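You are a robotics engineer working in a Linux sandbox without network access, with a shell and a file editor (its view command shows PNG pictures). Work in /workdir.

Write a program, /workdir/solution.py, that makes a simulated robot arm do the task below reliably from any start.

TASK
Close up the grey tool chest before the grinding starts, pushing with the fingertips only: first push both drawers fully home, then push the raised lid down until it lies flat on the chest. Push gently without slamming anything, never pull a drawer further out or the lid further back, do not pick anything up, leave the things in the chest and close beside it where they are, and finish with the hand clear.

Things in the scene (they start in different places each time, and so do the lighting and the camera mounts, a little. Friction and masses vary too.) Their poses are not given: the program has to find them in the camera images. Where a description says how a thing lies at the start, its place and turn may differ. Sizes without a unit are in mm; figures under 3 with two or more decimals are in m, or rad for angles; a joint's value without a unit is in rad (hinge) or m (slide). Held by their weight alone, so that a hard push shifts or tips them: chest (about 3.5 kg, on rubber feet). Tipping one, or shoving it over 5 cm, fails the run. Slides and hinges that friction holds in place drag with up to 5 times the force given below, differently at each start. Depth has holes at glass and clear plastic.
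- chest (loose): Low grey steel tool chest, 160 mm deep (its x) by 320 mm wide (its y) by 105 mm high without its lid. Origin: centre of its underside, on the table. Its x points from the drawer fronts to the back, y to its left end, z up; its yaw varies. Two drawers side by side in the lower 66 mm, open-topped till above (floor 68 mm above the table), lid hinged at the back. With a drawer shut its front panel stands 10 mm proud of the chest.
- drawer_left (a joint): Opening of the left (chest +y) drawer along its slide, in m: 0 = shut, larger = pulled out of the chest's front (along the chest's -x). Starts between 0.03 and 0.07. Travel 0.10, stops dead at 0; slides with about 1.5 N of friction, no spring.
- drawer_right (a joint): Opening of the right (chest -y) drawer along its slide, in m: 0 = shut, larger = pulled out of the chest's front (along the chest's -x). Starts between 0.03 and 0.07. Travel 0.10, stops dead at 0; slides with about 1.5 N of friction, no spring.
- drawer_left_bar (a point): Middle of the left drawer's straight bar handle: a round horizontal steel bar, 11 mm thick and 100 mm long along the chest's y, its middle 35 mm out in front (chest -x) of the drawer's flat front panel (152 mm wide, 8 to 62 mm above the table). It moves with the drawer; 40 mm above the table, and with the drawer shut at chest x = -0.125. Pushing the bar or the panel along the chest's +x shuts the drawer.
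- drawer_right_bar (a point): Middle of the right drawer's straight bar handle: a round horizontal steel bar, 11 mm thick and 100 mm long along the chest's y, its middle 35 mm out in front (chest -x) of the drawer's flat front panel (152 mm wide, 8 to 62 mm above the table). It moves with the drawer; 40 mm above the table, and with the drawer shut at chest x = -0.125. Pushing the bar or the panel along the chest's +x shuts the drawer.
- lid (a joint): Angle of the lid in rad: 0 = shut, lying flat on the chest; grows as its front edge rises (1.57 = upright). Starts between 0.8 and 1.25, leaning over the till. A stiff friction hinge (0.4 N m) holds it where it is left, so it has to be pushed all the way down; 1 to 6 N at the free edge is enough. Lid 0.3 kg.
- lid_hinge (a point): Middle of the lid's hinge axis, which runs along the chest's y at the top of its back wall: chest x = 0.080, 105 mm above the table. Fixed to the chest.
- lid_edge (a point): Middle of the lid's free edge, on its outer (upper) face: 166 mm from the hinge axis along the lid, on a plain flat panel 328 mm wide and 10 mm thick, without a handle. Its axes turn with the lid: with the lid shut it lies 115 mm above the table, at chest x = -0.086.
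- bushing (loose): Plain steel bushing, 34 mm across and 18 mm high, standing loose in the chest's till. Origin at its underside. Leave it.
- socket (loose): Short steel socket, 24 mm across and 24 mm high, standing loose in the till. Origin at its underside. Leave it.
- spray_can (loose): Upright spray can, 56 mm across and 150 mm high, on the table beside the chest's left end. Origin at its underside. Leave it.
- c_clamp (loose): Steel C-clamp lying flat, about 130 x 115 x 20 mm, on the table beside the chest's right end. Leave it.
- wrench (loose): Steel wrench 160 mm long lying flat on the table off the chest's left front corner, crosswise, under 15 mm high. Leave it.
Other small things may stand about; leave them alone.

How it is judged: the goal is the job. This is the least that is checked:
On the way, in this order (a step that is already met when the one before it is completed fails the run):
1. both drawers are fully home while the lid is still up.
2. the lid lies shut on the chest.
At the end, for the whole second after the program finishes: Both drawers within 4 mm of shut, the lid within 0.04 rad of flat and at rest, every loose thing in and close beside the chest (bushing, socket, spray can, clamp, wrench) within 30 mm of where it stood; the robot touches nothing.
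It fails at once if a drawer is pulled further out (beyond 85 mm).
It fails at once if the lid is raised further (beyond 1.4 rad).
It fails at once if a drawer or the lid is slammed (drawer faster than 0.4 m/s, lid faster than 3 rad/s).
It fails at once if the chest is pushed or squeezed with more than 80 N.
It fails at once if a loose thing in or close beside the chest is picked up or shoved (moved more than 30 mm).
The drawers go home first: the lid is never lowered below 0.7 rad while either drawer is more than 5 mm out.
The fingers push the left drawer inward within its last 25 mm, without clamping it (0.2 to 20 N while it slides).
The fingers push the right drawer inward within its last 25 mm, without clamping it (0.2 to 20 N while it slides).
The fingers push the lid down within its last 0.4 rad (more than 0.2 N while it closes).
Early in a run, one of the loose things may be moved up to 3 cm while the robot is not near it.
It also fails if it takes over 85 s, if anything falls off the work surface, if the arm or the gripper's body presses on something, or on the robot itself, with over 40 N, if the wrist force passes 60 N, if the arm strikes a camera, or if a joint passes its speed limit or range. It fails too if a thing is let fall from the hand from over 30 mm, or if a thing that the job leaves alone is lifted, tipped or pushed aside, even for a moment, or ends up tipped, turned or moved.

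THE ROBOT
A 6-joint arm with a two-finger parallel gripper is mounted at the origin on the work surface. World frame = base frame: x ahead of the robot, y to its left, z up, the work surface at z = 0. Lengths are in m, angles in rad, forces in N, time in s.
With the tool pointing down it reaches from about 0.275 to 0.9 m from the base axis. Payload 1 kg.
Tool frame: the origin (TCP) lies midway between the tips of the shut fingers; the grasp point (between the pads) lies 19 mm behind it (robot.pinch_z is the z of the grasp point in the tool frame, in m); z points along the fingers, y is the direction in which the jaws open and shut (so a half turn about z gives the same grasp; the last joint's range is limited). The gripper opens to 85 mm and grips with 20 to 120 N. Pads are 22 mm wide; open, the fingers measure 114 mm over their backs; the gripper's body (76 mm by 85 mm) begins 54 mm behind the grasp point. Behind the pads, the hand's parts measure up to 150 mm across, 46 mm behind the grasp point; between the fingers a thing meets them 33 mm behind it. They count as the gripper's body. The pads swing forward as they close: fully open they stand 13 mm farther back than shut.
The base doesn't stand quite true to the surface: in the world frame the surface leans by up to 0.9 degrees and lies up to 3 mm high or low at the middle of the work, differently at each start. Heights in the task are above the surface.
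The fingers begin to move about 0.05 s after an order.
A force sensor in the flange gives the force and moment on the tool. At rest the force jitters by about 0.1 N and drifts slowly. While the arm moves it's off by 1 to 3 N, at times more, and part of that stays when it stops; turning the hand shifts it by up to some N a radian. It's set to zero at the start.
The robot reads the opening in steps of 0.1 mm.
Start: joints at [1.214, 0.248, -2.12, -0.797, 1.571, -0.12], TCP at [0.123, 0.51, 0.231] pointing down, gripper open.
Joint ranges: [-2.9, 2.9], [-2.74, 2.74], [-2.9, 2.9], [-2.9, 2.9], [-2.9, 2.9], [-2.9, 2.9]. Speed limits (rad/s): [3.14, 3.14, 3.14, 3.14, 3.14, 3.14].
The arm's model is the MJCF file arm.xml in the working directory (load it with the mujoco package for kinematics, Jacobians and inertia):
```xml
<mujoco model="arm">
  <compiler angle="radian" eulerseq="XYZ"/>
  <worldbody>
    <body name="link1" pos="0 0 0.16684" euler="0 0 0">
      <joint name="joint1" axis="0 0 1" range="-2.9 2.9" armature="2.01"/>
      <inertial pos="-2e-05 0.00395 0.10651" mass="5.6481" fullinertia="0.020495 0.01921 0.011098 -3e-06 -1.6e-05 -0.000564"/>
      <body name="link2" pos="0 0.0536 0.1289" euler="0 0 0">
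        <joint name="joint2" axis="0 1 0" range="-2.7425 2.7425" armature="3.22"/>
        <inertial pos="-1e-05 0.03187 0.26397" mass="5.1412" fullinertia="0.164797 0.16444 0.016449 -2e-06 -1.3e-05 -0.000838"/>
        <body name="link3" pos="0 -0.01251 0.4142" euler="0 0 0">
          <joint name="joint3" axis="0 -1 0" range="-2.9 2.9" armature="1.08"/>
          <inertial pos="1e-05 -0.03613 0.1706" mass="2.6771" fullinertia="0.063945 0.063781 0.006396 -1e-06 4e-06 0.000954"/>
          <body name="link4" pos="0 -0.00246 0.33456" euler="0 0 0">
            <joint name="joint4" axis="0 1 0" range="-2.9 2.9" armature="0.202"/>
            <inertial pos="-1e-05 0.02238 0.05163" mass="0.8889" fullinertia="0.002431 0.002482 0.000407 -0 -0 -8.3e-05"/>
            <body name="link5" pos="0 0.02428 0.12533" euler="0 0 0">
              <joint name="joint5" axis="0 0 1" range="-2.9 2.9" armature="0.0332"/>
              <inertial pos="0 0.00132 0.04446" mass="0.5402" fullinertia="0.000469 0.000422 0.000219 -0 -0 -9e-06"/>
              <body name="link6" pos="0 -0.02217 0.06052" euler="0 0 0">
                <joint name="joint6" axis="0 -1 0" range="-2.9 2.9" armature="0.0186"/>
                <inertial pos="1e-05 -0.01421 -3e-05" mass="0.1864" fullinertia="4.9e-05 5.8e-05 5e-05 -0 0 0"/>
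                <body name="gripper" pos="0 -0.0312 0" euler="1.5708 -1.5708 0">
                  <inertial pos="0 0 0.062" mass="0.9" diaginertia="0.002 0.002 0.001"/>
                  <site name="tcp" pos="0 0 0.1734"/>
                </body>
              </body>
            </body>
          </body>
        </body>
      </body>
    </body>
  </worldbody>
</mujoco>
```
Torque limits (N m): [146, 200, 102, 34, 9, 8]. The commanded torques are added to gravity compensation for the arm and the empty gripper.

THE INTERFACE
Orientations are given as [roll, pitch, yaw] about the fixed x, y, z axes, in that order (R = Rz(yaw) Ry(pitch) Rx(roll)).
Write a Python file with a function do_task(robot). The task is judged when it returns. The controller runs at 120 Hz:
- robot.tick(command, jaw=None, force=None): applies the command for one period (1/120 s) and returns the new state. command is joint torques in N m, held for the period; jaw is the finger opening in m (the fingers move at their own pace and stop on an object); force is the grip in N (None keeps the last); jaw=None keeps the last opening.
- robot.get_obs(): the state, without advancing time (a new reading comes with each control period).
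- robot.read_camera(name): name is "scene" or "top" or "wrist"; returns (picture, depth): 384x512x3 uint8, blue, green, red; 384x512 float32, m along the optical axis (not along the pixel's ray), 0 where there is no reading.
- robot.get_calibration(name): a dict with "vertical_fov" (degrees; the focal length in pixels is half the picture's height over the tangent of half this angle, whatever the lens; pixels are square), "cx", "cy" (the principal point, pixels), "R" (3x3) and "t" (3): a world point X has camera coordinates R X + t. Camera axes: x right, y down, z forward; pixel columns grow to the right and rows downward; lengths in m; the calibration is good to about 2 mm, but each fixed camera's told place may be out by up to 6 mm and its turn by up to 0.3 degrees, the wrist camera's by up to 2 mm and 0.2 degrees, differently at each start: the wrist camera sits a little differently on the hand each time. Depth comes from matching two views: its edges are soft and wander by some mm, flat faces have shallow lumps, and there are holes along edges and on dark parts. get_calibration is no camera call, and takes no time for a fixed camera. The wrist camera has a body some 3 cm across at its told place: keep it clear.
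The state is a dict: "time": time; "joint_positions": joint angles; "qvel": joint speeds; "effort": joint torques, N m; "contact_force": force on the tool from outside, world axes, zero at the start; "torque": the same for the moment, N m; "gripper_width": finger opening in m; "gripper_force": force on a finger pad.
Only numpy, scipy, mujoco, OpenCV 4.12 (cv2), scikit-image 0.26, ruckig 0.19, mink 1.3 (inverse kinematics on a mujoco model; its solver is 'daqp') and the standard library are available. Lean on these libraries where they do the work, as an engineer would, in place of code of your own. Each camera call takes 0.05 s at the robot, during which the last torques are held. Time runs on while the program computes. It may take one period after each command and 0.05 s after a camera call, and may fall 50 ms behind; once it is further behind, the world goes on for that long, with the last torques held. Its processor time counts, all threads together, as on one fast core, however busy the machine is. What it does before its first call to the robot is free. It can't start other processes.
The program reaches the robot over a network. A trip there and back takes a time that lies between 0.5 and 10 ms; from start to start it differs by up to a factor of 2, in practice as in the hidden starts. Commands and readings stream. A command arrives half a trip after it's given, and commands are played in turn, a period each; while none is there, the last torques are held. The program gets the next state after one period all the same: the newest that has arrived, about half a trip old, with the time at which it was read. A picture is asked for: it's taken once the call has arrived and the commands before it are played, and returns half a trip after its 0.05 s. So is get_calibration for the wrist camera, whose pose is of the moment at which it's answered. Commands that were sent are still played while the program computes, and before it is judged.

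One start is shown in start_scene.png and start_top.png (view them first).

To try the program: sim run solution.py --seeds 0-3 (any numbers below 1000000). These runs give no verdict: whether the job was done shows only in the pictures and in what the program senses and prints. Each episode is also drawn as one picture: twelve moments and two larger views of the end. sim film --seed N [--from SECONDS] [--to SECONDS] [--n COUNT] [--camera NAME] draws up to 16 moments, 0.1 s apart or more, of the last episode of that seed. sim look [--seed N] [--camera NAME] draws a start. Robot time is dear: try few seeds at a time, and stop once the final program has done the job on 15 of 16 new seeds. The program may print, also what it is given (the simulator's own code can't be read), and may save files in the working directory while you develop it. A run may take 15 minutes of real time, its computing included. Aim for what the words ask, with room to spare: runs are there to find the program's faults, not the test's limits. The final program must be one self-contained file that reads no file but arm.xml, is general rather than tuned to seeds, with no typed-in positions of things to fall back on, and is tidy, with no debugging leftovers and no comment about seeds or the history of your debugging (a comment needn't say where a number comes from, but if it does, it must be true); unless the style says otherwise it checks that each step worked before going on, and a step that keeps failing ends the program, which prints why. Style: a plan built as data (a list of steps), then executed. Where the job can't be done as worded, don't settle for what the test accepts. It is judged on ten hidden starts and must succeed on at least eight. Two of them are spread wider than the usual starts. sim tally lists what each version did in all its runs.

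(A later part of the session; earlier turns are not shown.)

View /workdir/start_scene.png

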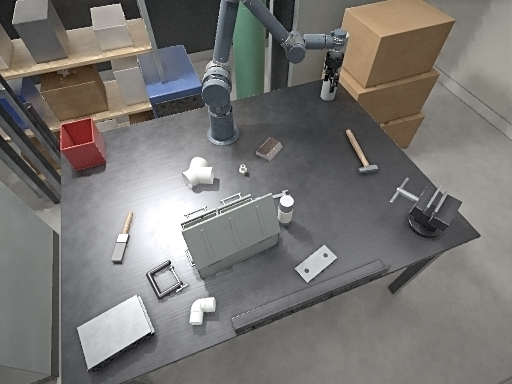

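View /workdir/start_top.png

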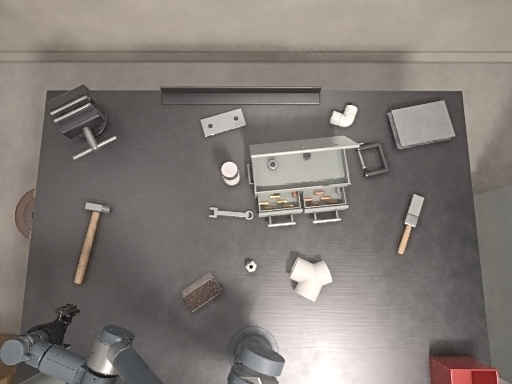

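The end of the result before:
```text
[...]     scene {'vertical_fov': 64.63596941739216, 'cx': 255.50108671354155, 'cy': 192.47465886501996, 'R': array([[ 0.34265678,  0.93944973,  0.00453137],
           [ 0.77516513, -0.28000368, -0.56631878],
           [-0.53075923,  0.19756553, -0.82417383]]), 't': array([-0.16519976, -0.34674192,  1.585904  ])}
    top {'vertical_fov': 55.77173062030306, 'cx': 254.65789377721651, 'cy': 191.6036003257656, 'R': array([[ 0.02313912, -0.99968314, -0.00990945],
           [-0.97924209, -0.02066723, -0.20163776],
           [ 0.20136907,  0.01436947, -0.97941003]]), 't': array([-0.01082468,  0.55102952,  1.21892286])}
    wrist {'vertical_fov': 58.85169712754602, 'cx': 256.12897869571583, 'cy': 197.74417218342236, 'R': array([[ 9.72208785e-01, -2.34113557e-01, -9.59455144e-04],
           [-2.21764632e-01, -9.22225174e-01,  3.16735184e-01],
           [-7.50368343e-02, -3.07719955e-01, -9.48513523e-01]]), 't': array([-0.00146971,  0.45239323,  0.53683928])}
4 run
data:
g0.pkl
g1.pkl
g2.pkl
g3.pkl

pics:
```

```bash
cd /workdir; cat > viz.py <<'E'
import numpy as np,pickle,cv2
def cloud(c,de):
    f=192/np.tan(np.radians(c['vertical_fov'])/2)
    v,u=np.mgrid[:384,:512]
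    P=np.stack([(u-c['cx'])/f*de,(v-c['cy'])/f*de,de],-1)
    return (P-c['t'])@c['R']
if __name__=='__main__':
  rows=[]
  for i in range(4):
    d=pickle.load(open(f'data/g{i}.pkl','rb'))
    r=[]
    for n in ('top','scene'):
        c,im,de=d[n]; P=cloud(c,de)
        h=cv2.applyColorMap(np.clip((P[...,2]+.02)/.32*255,0,255).astype(np.uint8),cv2.COLORMAP_TURBO); h[de==0]=0
        sl=(slice(90,290),slice(180,420)) if n=='top' else (slice(130,330),slice(120,360))
        r+=[cv2.resize(x[sl],None,fx=2,fy=2,interpolation=cv2.INTER_NEAREST) for x in (im,h)]
    rows.append(np.hstack(r))
  cv2.imwrite('a.png',np.vstack(rows))
  cv2.imwrite('b.png',d['wrist'][1])
E
python viz.py; python -c "import matplotlib"; sim look --seed 1 ; ls -R . | head -40
```

View /workdir/a.png

View /workdir/b.png

```text
picture: /workdir/pics/look_1.png
.:
a.png
arm.xml
b.png
data
grab.py
pics
start_scene.png
start_top.png
viz.py

./data:
g0.pkl
g1.pkl
g2.pkl
g3.pkl

./pics:
look_1.png
Traceback (most recent call last):
  File "<string>", line 1, in <module>
    import matplotlib
ModuleNotFoundError: No module named 'matplotlib'
```

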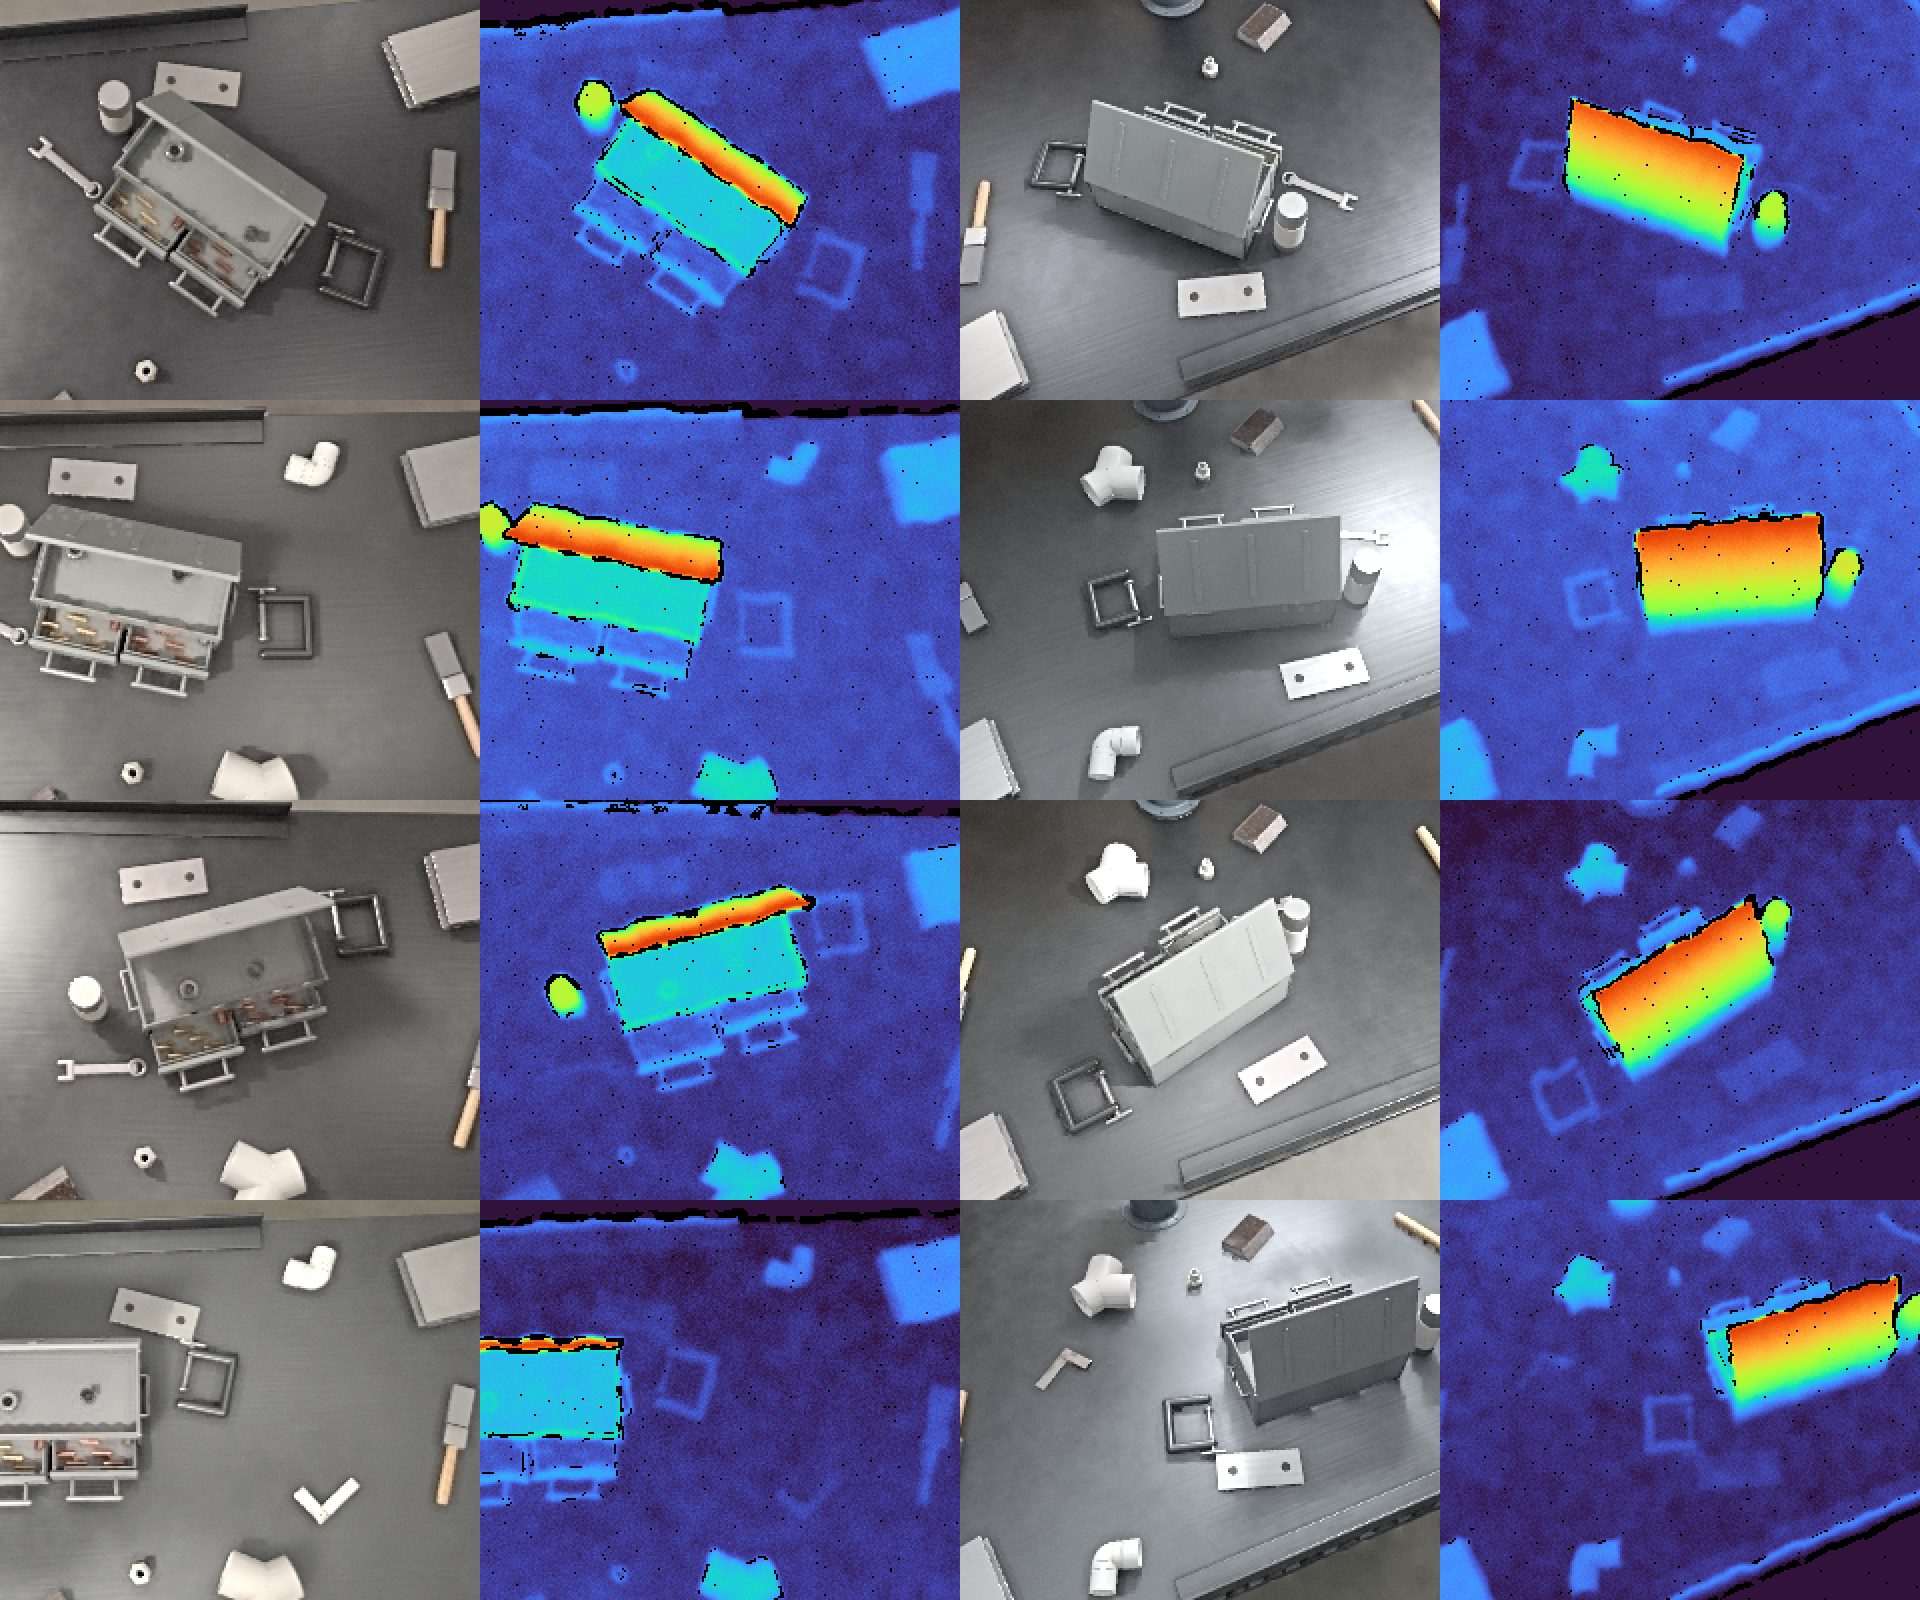

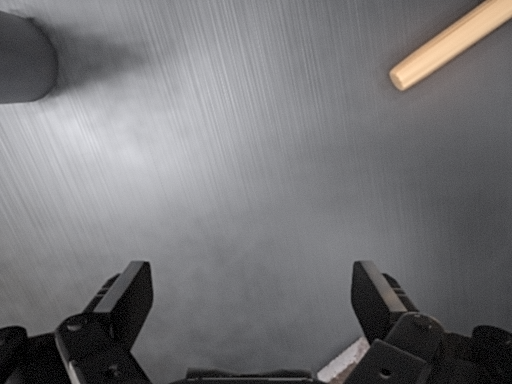

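```bash
cd /workdir; cat > t1.py <<'E'
import numpy as np,pickle,cv2,mujoco,time
from viz import cloud
np.set_printoptions(precision=4,suppress=True)
m=mujoco.MjModel.from_xml_path('arm.xml');D=mujoco.MjData(m)
d=pickle.load(open('data/g0.pkl','rb'))
D.qpos[:]=d['obs']['joint_positions'];mujoco.mj_forward(m,D)
Rt=D.site_xmat[0].reshape(3,3);pt=D.site_xpos[0];print(Rt,pt)
c=d['wrist'][0];print('cam in tool',Rt.T@(-c['R'].T@c['t']-pt));print(c['R']@Rt)
M=np.zeros((6,6));mujoco.mj_fullM(m,M,D.qM) if hasattr(D,'qM') else None;print(M)
for n in('top','scene'):c=d[n][0];print(n,-c['R'].T@c['t'])
de=d['wrist'][2];print(de[de>0].min(),(de==0).mean())
P=cloud(d['wrist'][0],de);z=P[20:200,100:380,2];print(z[de[20:200,100:380]>0].std())
print(mujoco.__version__)
E
python t1.py; for s in 4 5 6 7 8 9 10 11 12 13 14 15; do sim look --seed $s --camera top >/dev/null; done; ls pics; python -c "
import cv2,glob,numpy as np
fs=[f for f in sorted(glob.glob('pics/look*')) if f!='pics/look_1.png'];I=[cv2.resize(cv2.imread(f),(512,384)) for f in fs];print(cv2.imread(fs[0]).shape)
cv2.imwrite('a.png',np.vstack([np.hstack(I[i:i+4]) for i in (0,4,8)]))"
```

View /workdir/a.png

```text
[[ 0.2345  0.9721 -0.0062]
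 [ 0.9719 -0.2346 -0.0166]
 [-0.0176 -0.0021 -0.9998]] [0.1215 0.5058 0.2246]
cam in tool [ 0.0764  0.0018 -0.1426]
[[ 0.0006  1.     -0.0011]
 [-0.9539  0.0002 -0.3   ]
 [-0.3     0.0012  0.9539]]
look_1.png
look_10.png
look_11.png
look_12.png
look_13.png
look_2.png
look_3.png
look_4.png
look_5.png
look_6.png
look_7.png
look_8.png
look_9.png
(384, 512, 3)
Traceback (most recent call last):
  File "/workdir/t1.py", line 9, in <module>
    M=np.zeros((6,6));mujoco.mj_fullM(m,M,D.qM) if hasattr(D,'qM') else None;print(M)
                      ~~~~~~~~~~~~~~~^^^^^^^^^^
TypeError: mj_fullM(): incompatible function arguments. The following argument types are supported:
    1. (m: mujoco._structs.MjModel, d: mujoco._structs.MjData, dst: typing.Annotated[numpy.typing.NDArray[numpy.float64], "[m, n]", "flags.writeable", "flags.c_contiguous"]) -> None

Invoked with: <mujoco._structs.MjModel object at 0x7fe48baf42b0>, array([[0., 0., 0., 0., 0., 0.],
       [0., 0., 0., 0., 0., 0.],
       [0., 0., 0., 0., 0., 0.],
       [0., 0., 0., 0., 0., 0.],
       [0., 0., 0., 0., 0., 0.],
       [0., 0., 0., 0., 0., 0.]]), array([ 2.8479,  4.7508, -0.1351,  1.7879, -0.4126, -0.0461,  0.2747,
       -0.1787,  0.1672,  0.0073,  0.0477, -0.    ,  0.    , -0.    ,
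        0.0569,  0.0197,  0.    , -0.    ,  0.    ,  0.    , -0.0011])
```

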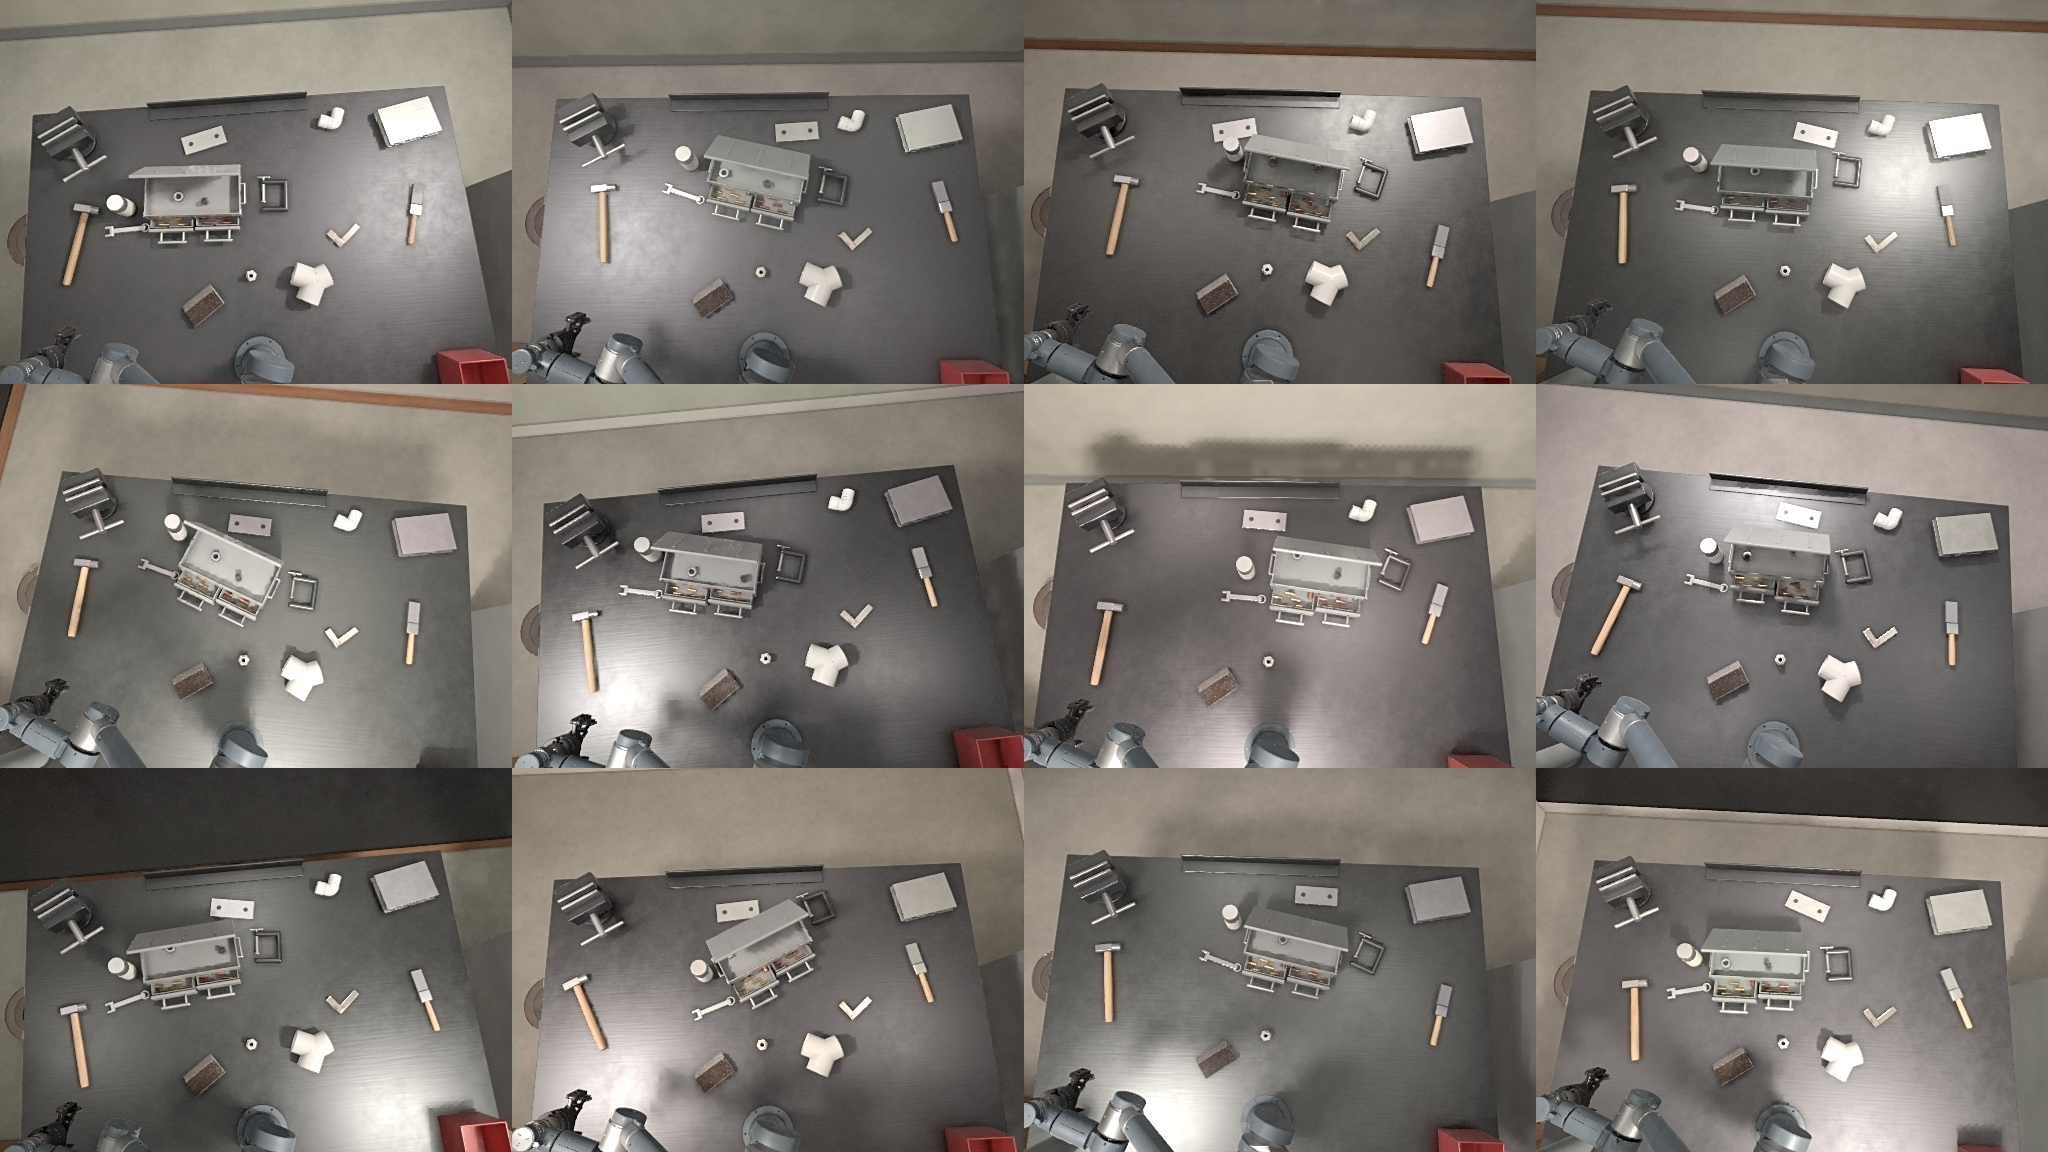

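```bash
cd /workdir; cat > part_arm.py <<'E'
DT = 1 / 120


class Failure(Exception):
    """A step did not achieve what it was meant to."""


class Arm:
    """Torque-level tracking of joint paths, with kinematics from arm.xml."""

    BANDWIDTH = np.array([19., 19., 19., 22., 26., 26.])    # rad/s
    INTEGRAL_RATE = 4.0                                     # 1/s
    INTEGRAL_LIMIT = np.array([25., 30., 20., 9., 5., 3.])  # N m

    def __init__(self):
        self.model = mujoco.MjModel.from_xml_path("arm.xml")
        self.model.opt.gravity[:] = 0  # the robot compensates gravity itself
        self.data = mujoco.MjData(self.model)
        self.config = mink.Configuration(self.model)
        self.task = mink.FrameTask("tcp", "site", position_cost=1.0, orientation_cost=0.3)
        self.limits = [mink.ConfigurationLimit(self.model, min_distance_from_limits=0.1)]
        self.inertia = np.zeros((6, 6))
        self.integral = np.zeros(6)

    def connect(self, robot):
        self.robot = robot
        self.obs = robot.get_obs()
        self.q_ref = np.array(self.obs["joint_positions"])
        self.force = np.array(self.obs["contact_force"])

    def fk(self, q):
        self.data.qpos[:] = q
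        mujoco.mj_kinematics(self.model, self.data)
        return self.data.site_xpos[0].copy(), self.data.site_xmat[0].reshape(3, 3).copy()

    def tcp(self):
        return self.fk(self.obs["joint_positions"])[0]

    def ik(self, position, rotation, seed):
        self.config.update(seed)
        self.task.set_target(mink.SE3.from_rotation_and_translation(
            mink.SO3.from_matrix(rotation), position))
        for _ in range(80):
            step = mink.solve_ik(self.config, [self.task], 1.0, "daqp", 1e-6, limits=self.limits)
            size = np.abs(step).max()
            self.config.integrate_inplace(step, min(1.0, 0.3 / max(size, 1e-9)))
            if size < 2e-3:
                break
        if np.linalg.norm(self.task.compute_error(self.config)) > 1e-3:
            raise Failure(f"the hand cannot reach {np.round(position, 3)}")
        return self.config.q.copy()

    def tick(self, q, qd=np.zeros(6), qdd=np.zeros(6), jaw=None):
        """One control period of computed-torque PID towards the reference."""
        self.data.qpos[:] = self.obs["joint_positions"]
        self.data.qvel[:] = qd
        mujoco.mj_forward(self.model, self.data)
        mujoco.mj_fullM(self.model, self.data, self.inertia)
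        w = self.BANDWIDTH
        spring = self.inertia @ (w * w * (q - self.obs["joint_positions"]))
        damper = self.inertia @ (1.6 * w * (qd - self.obs["qvel"]))
        self.integral = np.clip(self.integral + self.INTEGRAL_RATE * DT * spring,
                                -self.INTEGRAL_LIMIT, self.INTEGRAL_LIMIT)
        torque = self.inertia @ qdd + self.data.qfrc_bias + spring + damper + self.integral
        self.obs = self.robot.tick(torque, jaw=jaw)
        self.q_ref = q
        self.force += 0.3 * (self.obs["contact_force"] - self.force)

    def hold(self, seconds, jaw=None):
        for _ in range(round(seconds / DT)):
            self.tick(self.q_ref, jaw=jaw)

    def follow(self, path, length, speed, accel, stop=None):
        """Run along path(s), 0 <= s <= length. True if stop() cut the move short."""
        otg, state, out = ruckig.Ruckig(1, DT), ruckig.InputParameter(1), ruckig.OutputParameter(1)
        state.target_position = [length]
        state.max_velocity, state.max_acceleration, state.max_jerk = [speed], [accel], [8 * accel]
        result = ruckig.Result.Working
        while result == ruckig.Result.Working:
            result = otg.update(state, out)
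            out.pass_to_input(state)
            s, v, a = out.new_position[0], out.new_velocity[0], out.new_acceleration[0]
            slope = path(s, 1)
            self.tick(path(s), slope * v, slope * a + path(s, 2) * v * v)
            if stop is not None and stop():
                return True
        return False

    def swing_to(self, position, rotation, speed=1.0):
        """Move along a straight line in joint space."""
        goal = self.ik(position, rotation, self.q_ref)
        length = max(np.abs(goal - self.q_ref).max(), 1e-4)
        self.follow(CubicSpline([0, length], [self.q_ref, goal]), length, speed, 2.0)
E
cat > part_see.py <<'E'
def read_cloud(robot, name):
    calibration = robot.get_calibration(name)
    return to_cloud(calibration, robot.read_camera(name)[1])

def to_cloud(cal, depth):
    """World points per pixel; NaN where the camera has no reading."""
    rows, cols = depth.shape
    focal = rows / 2 / np.tan(np.radians(cal["vertical_fov"]) / 2)
    v, u = np.mgrid[:rows, :cols].astype(np.float32)
    z = np.where(depth > 0, depth, np.nan)
    points = np.stack([(u - cal["cx"]) / focal * z, (v - cal["cy"]) / focal * z, z], -1)
    return (points - cal["t"]) @ cal["R"]

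def fit_plane(points, tolerances, inliers):
    for tolerance in tolerances:
        centre = points[inliers].mean(0)
        normal = np.linalg.eigh(np.cov(points[inliers].T))[1][:, 0]
        inliers = np.abs((points - centre) @ normal) < tolerance
    return centre, normal * np.sign(normal[2]), inliers

def fit_table(cloud):
    points = cloud[::4, ::4].reshape(-1, 3)
    points = points[(np.abs(points[:, 2]) < 0.03) & (np.hypot(points[:,0], points[:,1]) < 0.95)]
    return fit_plane(points, (0.012, 0.007, 0.005, 0.004), np.ones(len(points), bool))[:2]

def find_lid(cloud):
    origin, up = fit_table(cloud)
    height = (cloud - origin) @ up
    mask = (height > 0.125) & (height < 0.30) & (np.hypot(cloud[...,0], cloud[...,1]) < 1.0)
    n, labels, stats, _ = cv2.connectedComponentsWithStats(mask.astype(np.uint8))
    rng = np.random.default_rng(0)
    best = None
    for k in np.flatnonzero(stats[:, 4] > 500):
        if k == 0: continue
        pts = cloud[labels == k]
        sub = pts[::max(1, len(pts)//500)]
        tri = sub[rng.integers(len(sub), size=(80, 3))]
        nrm = np.cross(tri[:,1]-tri[:,0], tri[:,2]-tri[:,0]); nrm /= np.linalg.norm(nrm,axis=1)[:,None]+1e-12
        d = np.abs(sub @ nrm.T - (tri[:,0]*nrm).sum(1)) < 0.005
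        j = d.sum(0).argmax()
        c, nn, inl = fit_plane(pts, (0.006,)*3, np.abs((pts-tri[j,0])@nrm[j])<0.006)
        ang = np.arccos(nn@up)
        y = np.cross(up, nn); y/=np.linalg.norm(y); x=np.cross(y,up)
        lo,hi = np.percentile(pts[inl]@y,[1,99])
        if not (0.6<ang<1.45 and 0.27<hi-lo<0.42): continue
        if best is None or inl.sum()>best[0]:
            along = -np.cos(ang)*x+np.sin(ang)*up
            p = c + y*((lo+hi)/2-c@y) - 0.010*nn
            p = p - along*((p-origin)@up-0.105)/np.sin(ang)
            best=(inl.sum(), p-0.08*x-0.105*up, np.stack([x,y,up],1), ang, hi-lo, np.percentile((pts[inl]-p)@along,99.5))
    return best
E
cat > head.py <<'E'
import cv2
import mink
import mujoco
import numpy as np
import ruckig
from scipy.interpolate import CubicSpline
from scipy.spatial.transform import Rotation
E
cat head.py part_arm.py part_see.py > lib.py
cat > t2.py <<'E'
from lib import *
import pickle,time
np.set_printoptions(precision=4,suppress=True)
A=Arm()
def tool(R,t): return R@np.array([[np.cos(t),0,np.sin(t)],[0,-1,0],[np.sin(t),0,-np.cos(t)]])
for i in range(4):
    d=pickle.load(open(f'data/g{i}.pkl','rb'))
    t=time.process_time();b=find_lid(to_cloud(d['scene'][0],d['scene'][2]));print(time.process_time()-t,b[0],b[1],np.arctan2(b[2][1,0],b[2][0,0]),b[2][:,2],b[3:])
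    o,R=b[1:3];q=d['obs']['joint_positions']
    for p,t in (((-.19,0,.27),.55),((-.2,0,.26),.3),((-.23,.08,.026),.17),((-.23,-.08,.026),.17),((.05,0,.3),-.3)):
        t0=time.process_time();q=A.ik(o+R@p,tool(R,t),q);print(q,time.process_time()-t0)
E
python t2.py
```

```text
0.0475621719999999 3000 [ 0.5879 -0.1374 -0.0042] -0.7293117405867597 [-0.0042 -0.0158  0.9999] (np.float64(0.9796531428456795), np.float64(0.30900118451952696), np.float64(0.16073996921107814))
[-0.0057  0.2017 -2.6243 -1.6875  1.2317  0.6526] 0.0018013730000001615
[-0.0776  0.047  -2.5148 -1.2344  1.4061  0.6338] 0.0006752489999999334
[ 0.0772  0.8963 -2.4307 -1.8796  1.4636  0.8012] 0.0008521650000001824
[-0.2557  1.1835 -2.7539 -2.5181  1.5097  0.4703] 0.0007292100000000357
[-0.4095  0.5209 -1.3241  0.0143  1.6793  0.3019] 0.0013861000000001678
0.030875985999999855 3236 [ 0.6097 -0.0025  0.0122] -0.2382098343387638 [ 0.0034 -0.0119  0.9999] (np.float64(0.9386878972187003), np.float64(0.31138315679805706), np.float64(0.15954062869931396))
[ 0.0061  0.15   -2.7197 -1.8315  1.4543  0.2156] 0.0013994319999999227
[-0.0229 -0.0543 -2.5742 -1.2387  1.519   0.2094] 0.0006462849999999687
[ 0.1917  0.9234 -2.6054 -2.1116  1.5124  0.4263] 0.0008635499999998242
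[-0.2509  1.1287 -2.7804 -2.502   1.5835 -0.0107] 0.0005955760000000421
[-0.1367  0.5534 -1.2113  0.1098  1.6116  0.0937] 0.0015412960000000808
0.022787118999999967 2951 [ 0.6243 -0.1203 -0.0039] 0.28920262167131355 [-0.0167 -0.0028  0.9999] (np.float64(1.0822715502988998), np.float64(0.3113396700028133), np.float64(0.16083559353088445))
[-0.7436  0.1703 -2.5682 -1.4847  2.049  -0.9555] 0.0016619680000000692
[-0.6555  0.083  -2.4566 -1.1603  1.8248 -0.9205] 0.000425624999999874
[-0.5166  1.0891 -2.6781 -2.328   1.7037 -0.7972] 0.0007195910000001859
[-0.7513  0.893  -2.3641 -1.7834  1.7307 -1.0329] 0.0007113059999999116
[-0.2068  0.5772 -1.2422  0.001   1.4356 -0.4787] 0.0010984329999998987
0.023247134999999863 2621 [ 0.6001  0.1576 -0.0072] -0.02252944726459027 [ 0.0108 -0.0019  0.9999] (np.float64(1.202845447025782), np.float64(0.3108355514758989), np.float64(0.16239036452153807))
[ 0.3174  0.2582 -2.6869 -1.8883  1.4002  0.2954] 0.0010316980000000253
[ 0.2799  0.0506 -2.5567 -1.3137  1.4873  0.291 ] 0.0005898829999999577
[ 0.4738  0.9569 -2.5273 -2.0544  1.4967  0.4913] 0.0008819369999999438
[ 0.0605  1.1552 -2.7255 -2.4686  1.5593  0.0823] 0.0006341199999999603
[ 0.1247  0.5967 -1.197   0.0846  1.6173  0.1398] 0.0015518919999999436
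```

```bash
cd /workdir; cat lib.py - > dev1.py <<'E'
import pickle,os
A=Arm()
def tool(R,t): return R@np.array([[np.cos(t),0,np.sin(t)],[0,-1,0],[np.sin(t),0,-np.cos(t)]])
def do_task(robot):
    log=[];d={}
    t0=A.tick
    def tk(q,*a,**k):
        t0(q,*a,**k);log.append(np.r_[A.obs['time'],q,A.obs['joint_positions'],A.obs['qvel'],A.integral,A.obs['contact_force']])
    A.tick=tk
    A.connect(robot);A.hold(.3,jaw=0.)
    def snap(k,n):
        c=robot.get_calibration(n);im,de=robot.read_camera(n);d[k]=(c,im,de)
    snap('scene','scene');A.hold(.05);snap('top','top')
    b=find_lid(to_cloud(d['scene'][0],d['scene'][2]));o,R=b[1:3];d['b']=b
    A.hold(.1)
    A.swing_to(A.tcp()+[0,0,.1],A.fk(A.q_ref)[1])
    A.swing_to(o+R@[-.19,0,.28],tool(R,.3));A.hold(.6);snap('w1','wrist');A.hold(.1);snap('w1b','wrist');A.hold(.3)
    A.swing_to(o+R@[-.19,0,.16],tool(R,.15));A.hold(.6);snap('w2','wrist');A.hold(.3)
    A.swing_to(o+R@[-.19,.08,.12],tool(R,0),.3);A.hold(.6);snap('w3','wrist');A.hold(.3)
    A.swing_to(o+R@[-.14,.08,.12],tool(R,0),.06);A.hold(.6)
    d['log']=np.array(log)
    i=0
    while os.path.exists(f'data/h{i}.pkl'): i+=1
    pickle.dump(d,open(f'data/h{i}.pkl','wb'));print(i)
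E
sim run dev1.py --seeds 0-2
cat > plot.py <<'E'
import numpy as np,cv2
def plot(t,series,fn,W=1500,H=220):
    out=[]
    cols=[(0,0,255),(0,160,0),(255,0,0),(0,170,200),(200,0,200),(0,0,0)]
    for name,Y in series:
        Y=np.asarray(Y).reshape(len(t),-1);im=np.full((H,W,3),255,np.uint8);lo,hi=Y.min(),Y.max()+1e-9
        X=(t-t[0])/(t[-1]-t[0])*(W-1);fy=lambda y:(H-8)-(y-lo)/(hi-lo)*(H-16)
        for s in range(int(t[0])+1,int(t[-1])+1):
            x=int((s-t[0])/(t[-1]-t[0])*(W-1));cv2.line(im,(x,0),(x,H),(225,225,225));cv2.putText(im,str(s),(x,H-3),0,.35,(0,0,0))
        cv2.line(im,(0,int(fy(0))),(W,int(fy(0))),(170,170,170))
        for k in range(Y.shape[1]):cv2.polylines(im,[np.c_[X,fy(Y[:,k])].astype(np.int32)],False,cols[k])
        cv2.putText(im,f'{name} [{lo:.4f},{hi:.4f}]',(5,14),0,.5,(0,0,0));im[-1]=0;out.append(im)
    cv2.imwrite(fn,np.vstack(out))
E
cat > t3.py <<'E'
from lib import *
from plot import plot
import pickle
A=Arm();rows=[]
for i in range(3):
    d=pickle.load(open(f'data/h{i}.pkl','rb'));r=[]
    for k in('w1','w2'):
        c,im,de=d[k];P=to_cloud(c,de)
        h=cv2.applyColorMap(np.clip((np.nan_to_num(P[...,2])+.02)/.16*255,0,255).astype(np.uint8),cv2.COLORMAP_TURBO); h[de==0]=0
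        r+=[im,h]
    rows.append(np.hstack(r))
cv2.imwrite('a.png',np.vstack(rows))
L=d['log'];t=L[:,0]
e=np.array([A.fk(l[7:13])[0]-A.fk(l[1:7])[0] for l in L])
plot(t,[('qerr',L[:,7:13]-L[:,1:7]),('xerr',e),('qd',L[:,13:19]),('int',L[:,19:25]),('F',L[:,25:28])],'b.png')
print([(round(a,2),round(b,3)) for a,b in zip(t,np.diff(t)) if b>.02])
E
python t3.py
```

View /workdir/a.png

View /workdir/b.png

```text
seed 0: ran (12.61 s)
  peaks (forces smoothed over 0.04 s; joint_speed as a share of its limit): {'wrist_N': 1.51, 'joint_speed': 0.32}
  printed:
    0
seed 1: ran (12.42 s)
  peaks (forces smoothed over 0.04 s; joint_speed as a share of its limit): {'wrist_N': 1.64, 'joint_speed': 0.32}
  printed:
    1
seed 2: ran (12.34 s)
  peaks (forces smoothed over 0.04 s; joint_speed as a share of its limit): {'wrist_N': 1.5, 'joint_speed': 0.32}
  printed:
    2
seed 0 drawn, picture: /workdir/pics/film_7_0.png
seed 1 drawn, picture: /workdir/pics/film_7_1.png
seed 2 drawn, picture: /workdir/pics/film_7_2.png
3 run
[(np.float64(0.3), np.float64(0.058)), (np.float64(0.4), np.float64(0.067)), (np.float64(4.05), np.float64(0.058)), (np.float64(4.2), np.float64(0.067)), (np.float64(6.15), np.float64(0.067)), (np.float64(8.14), np.float64(0.067))]
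```

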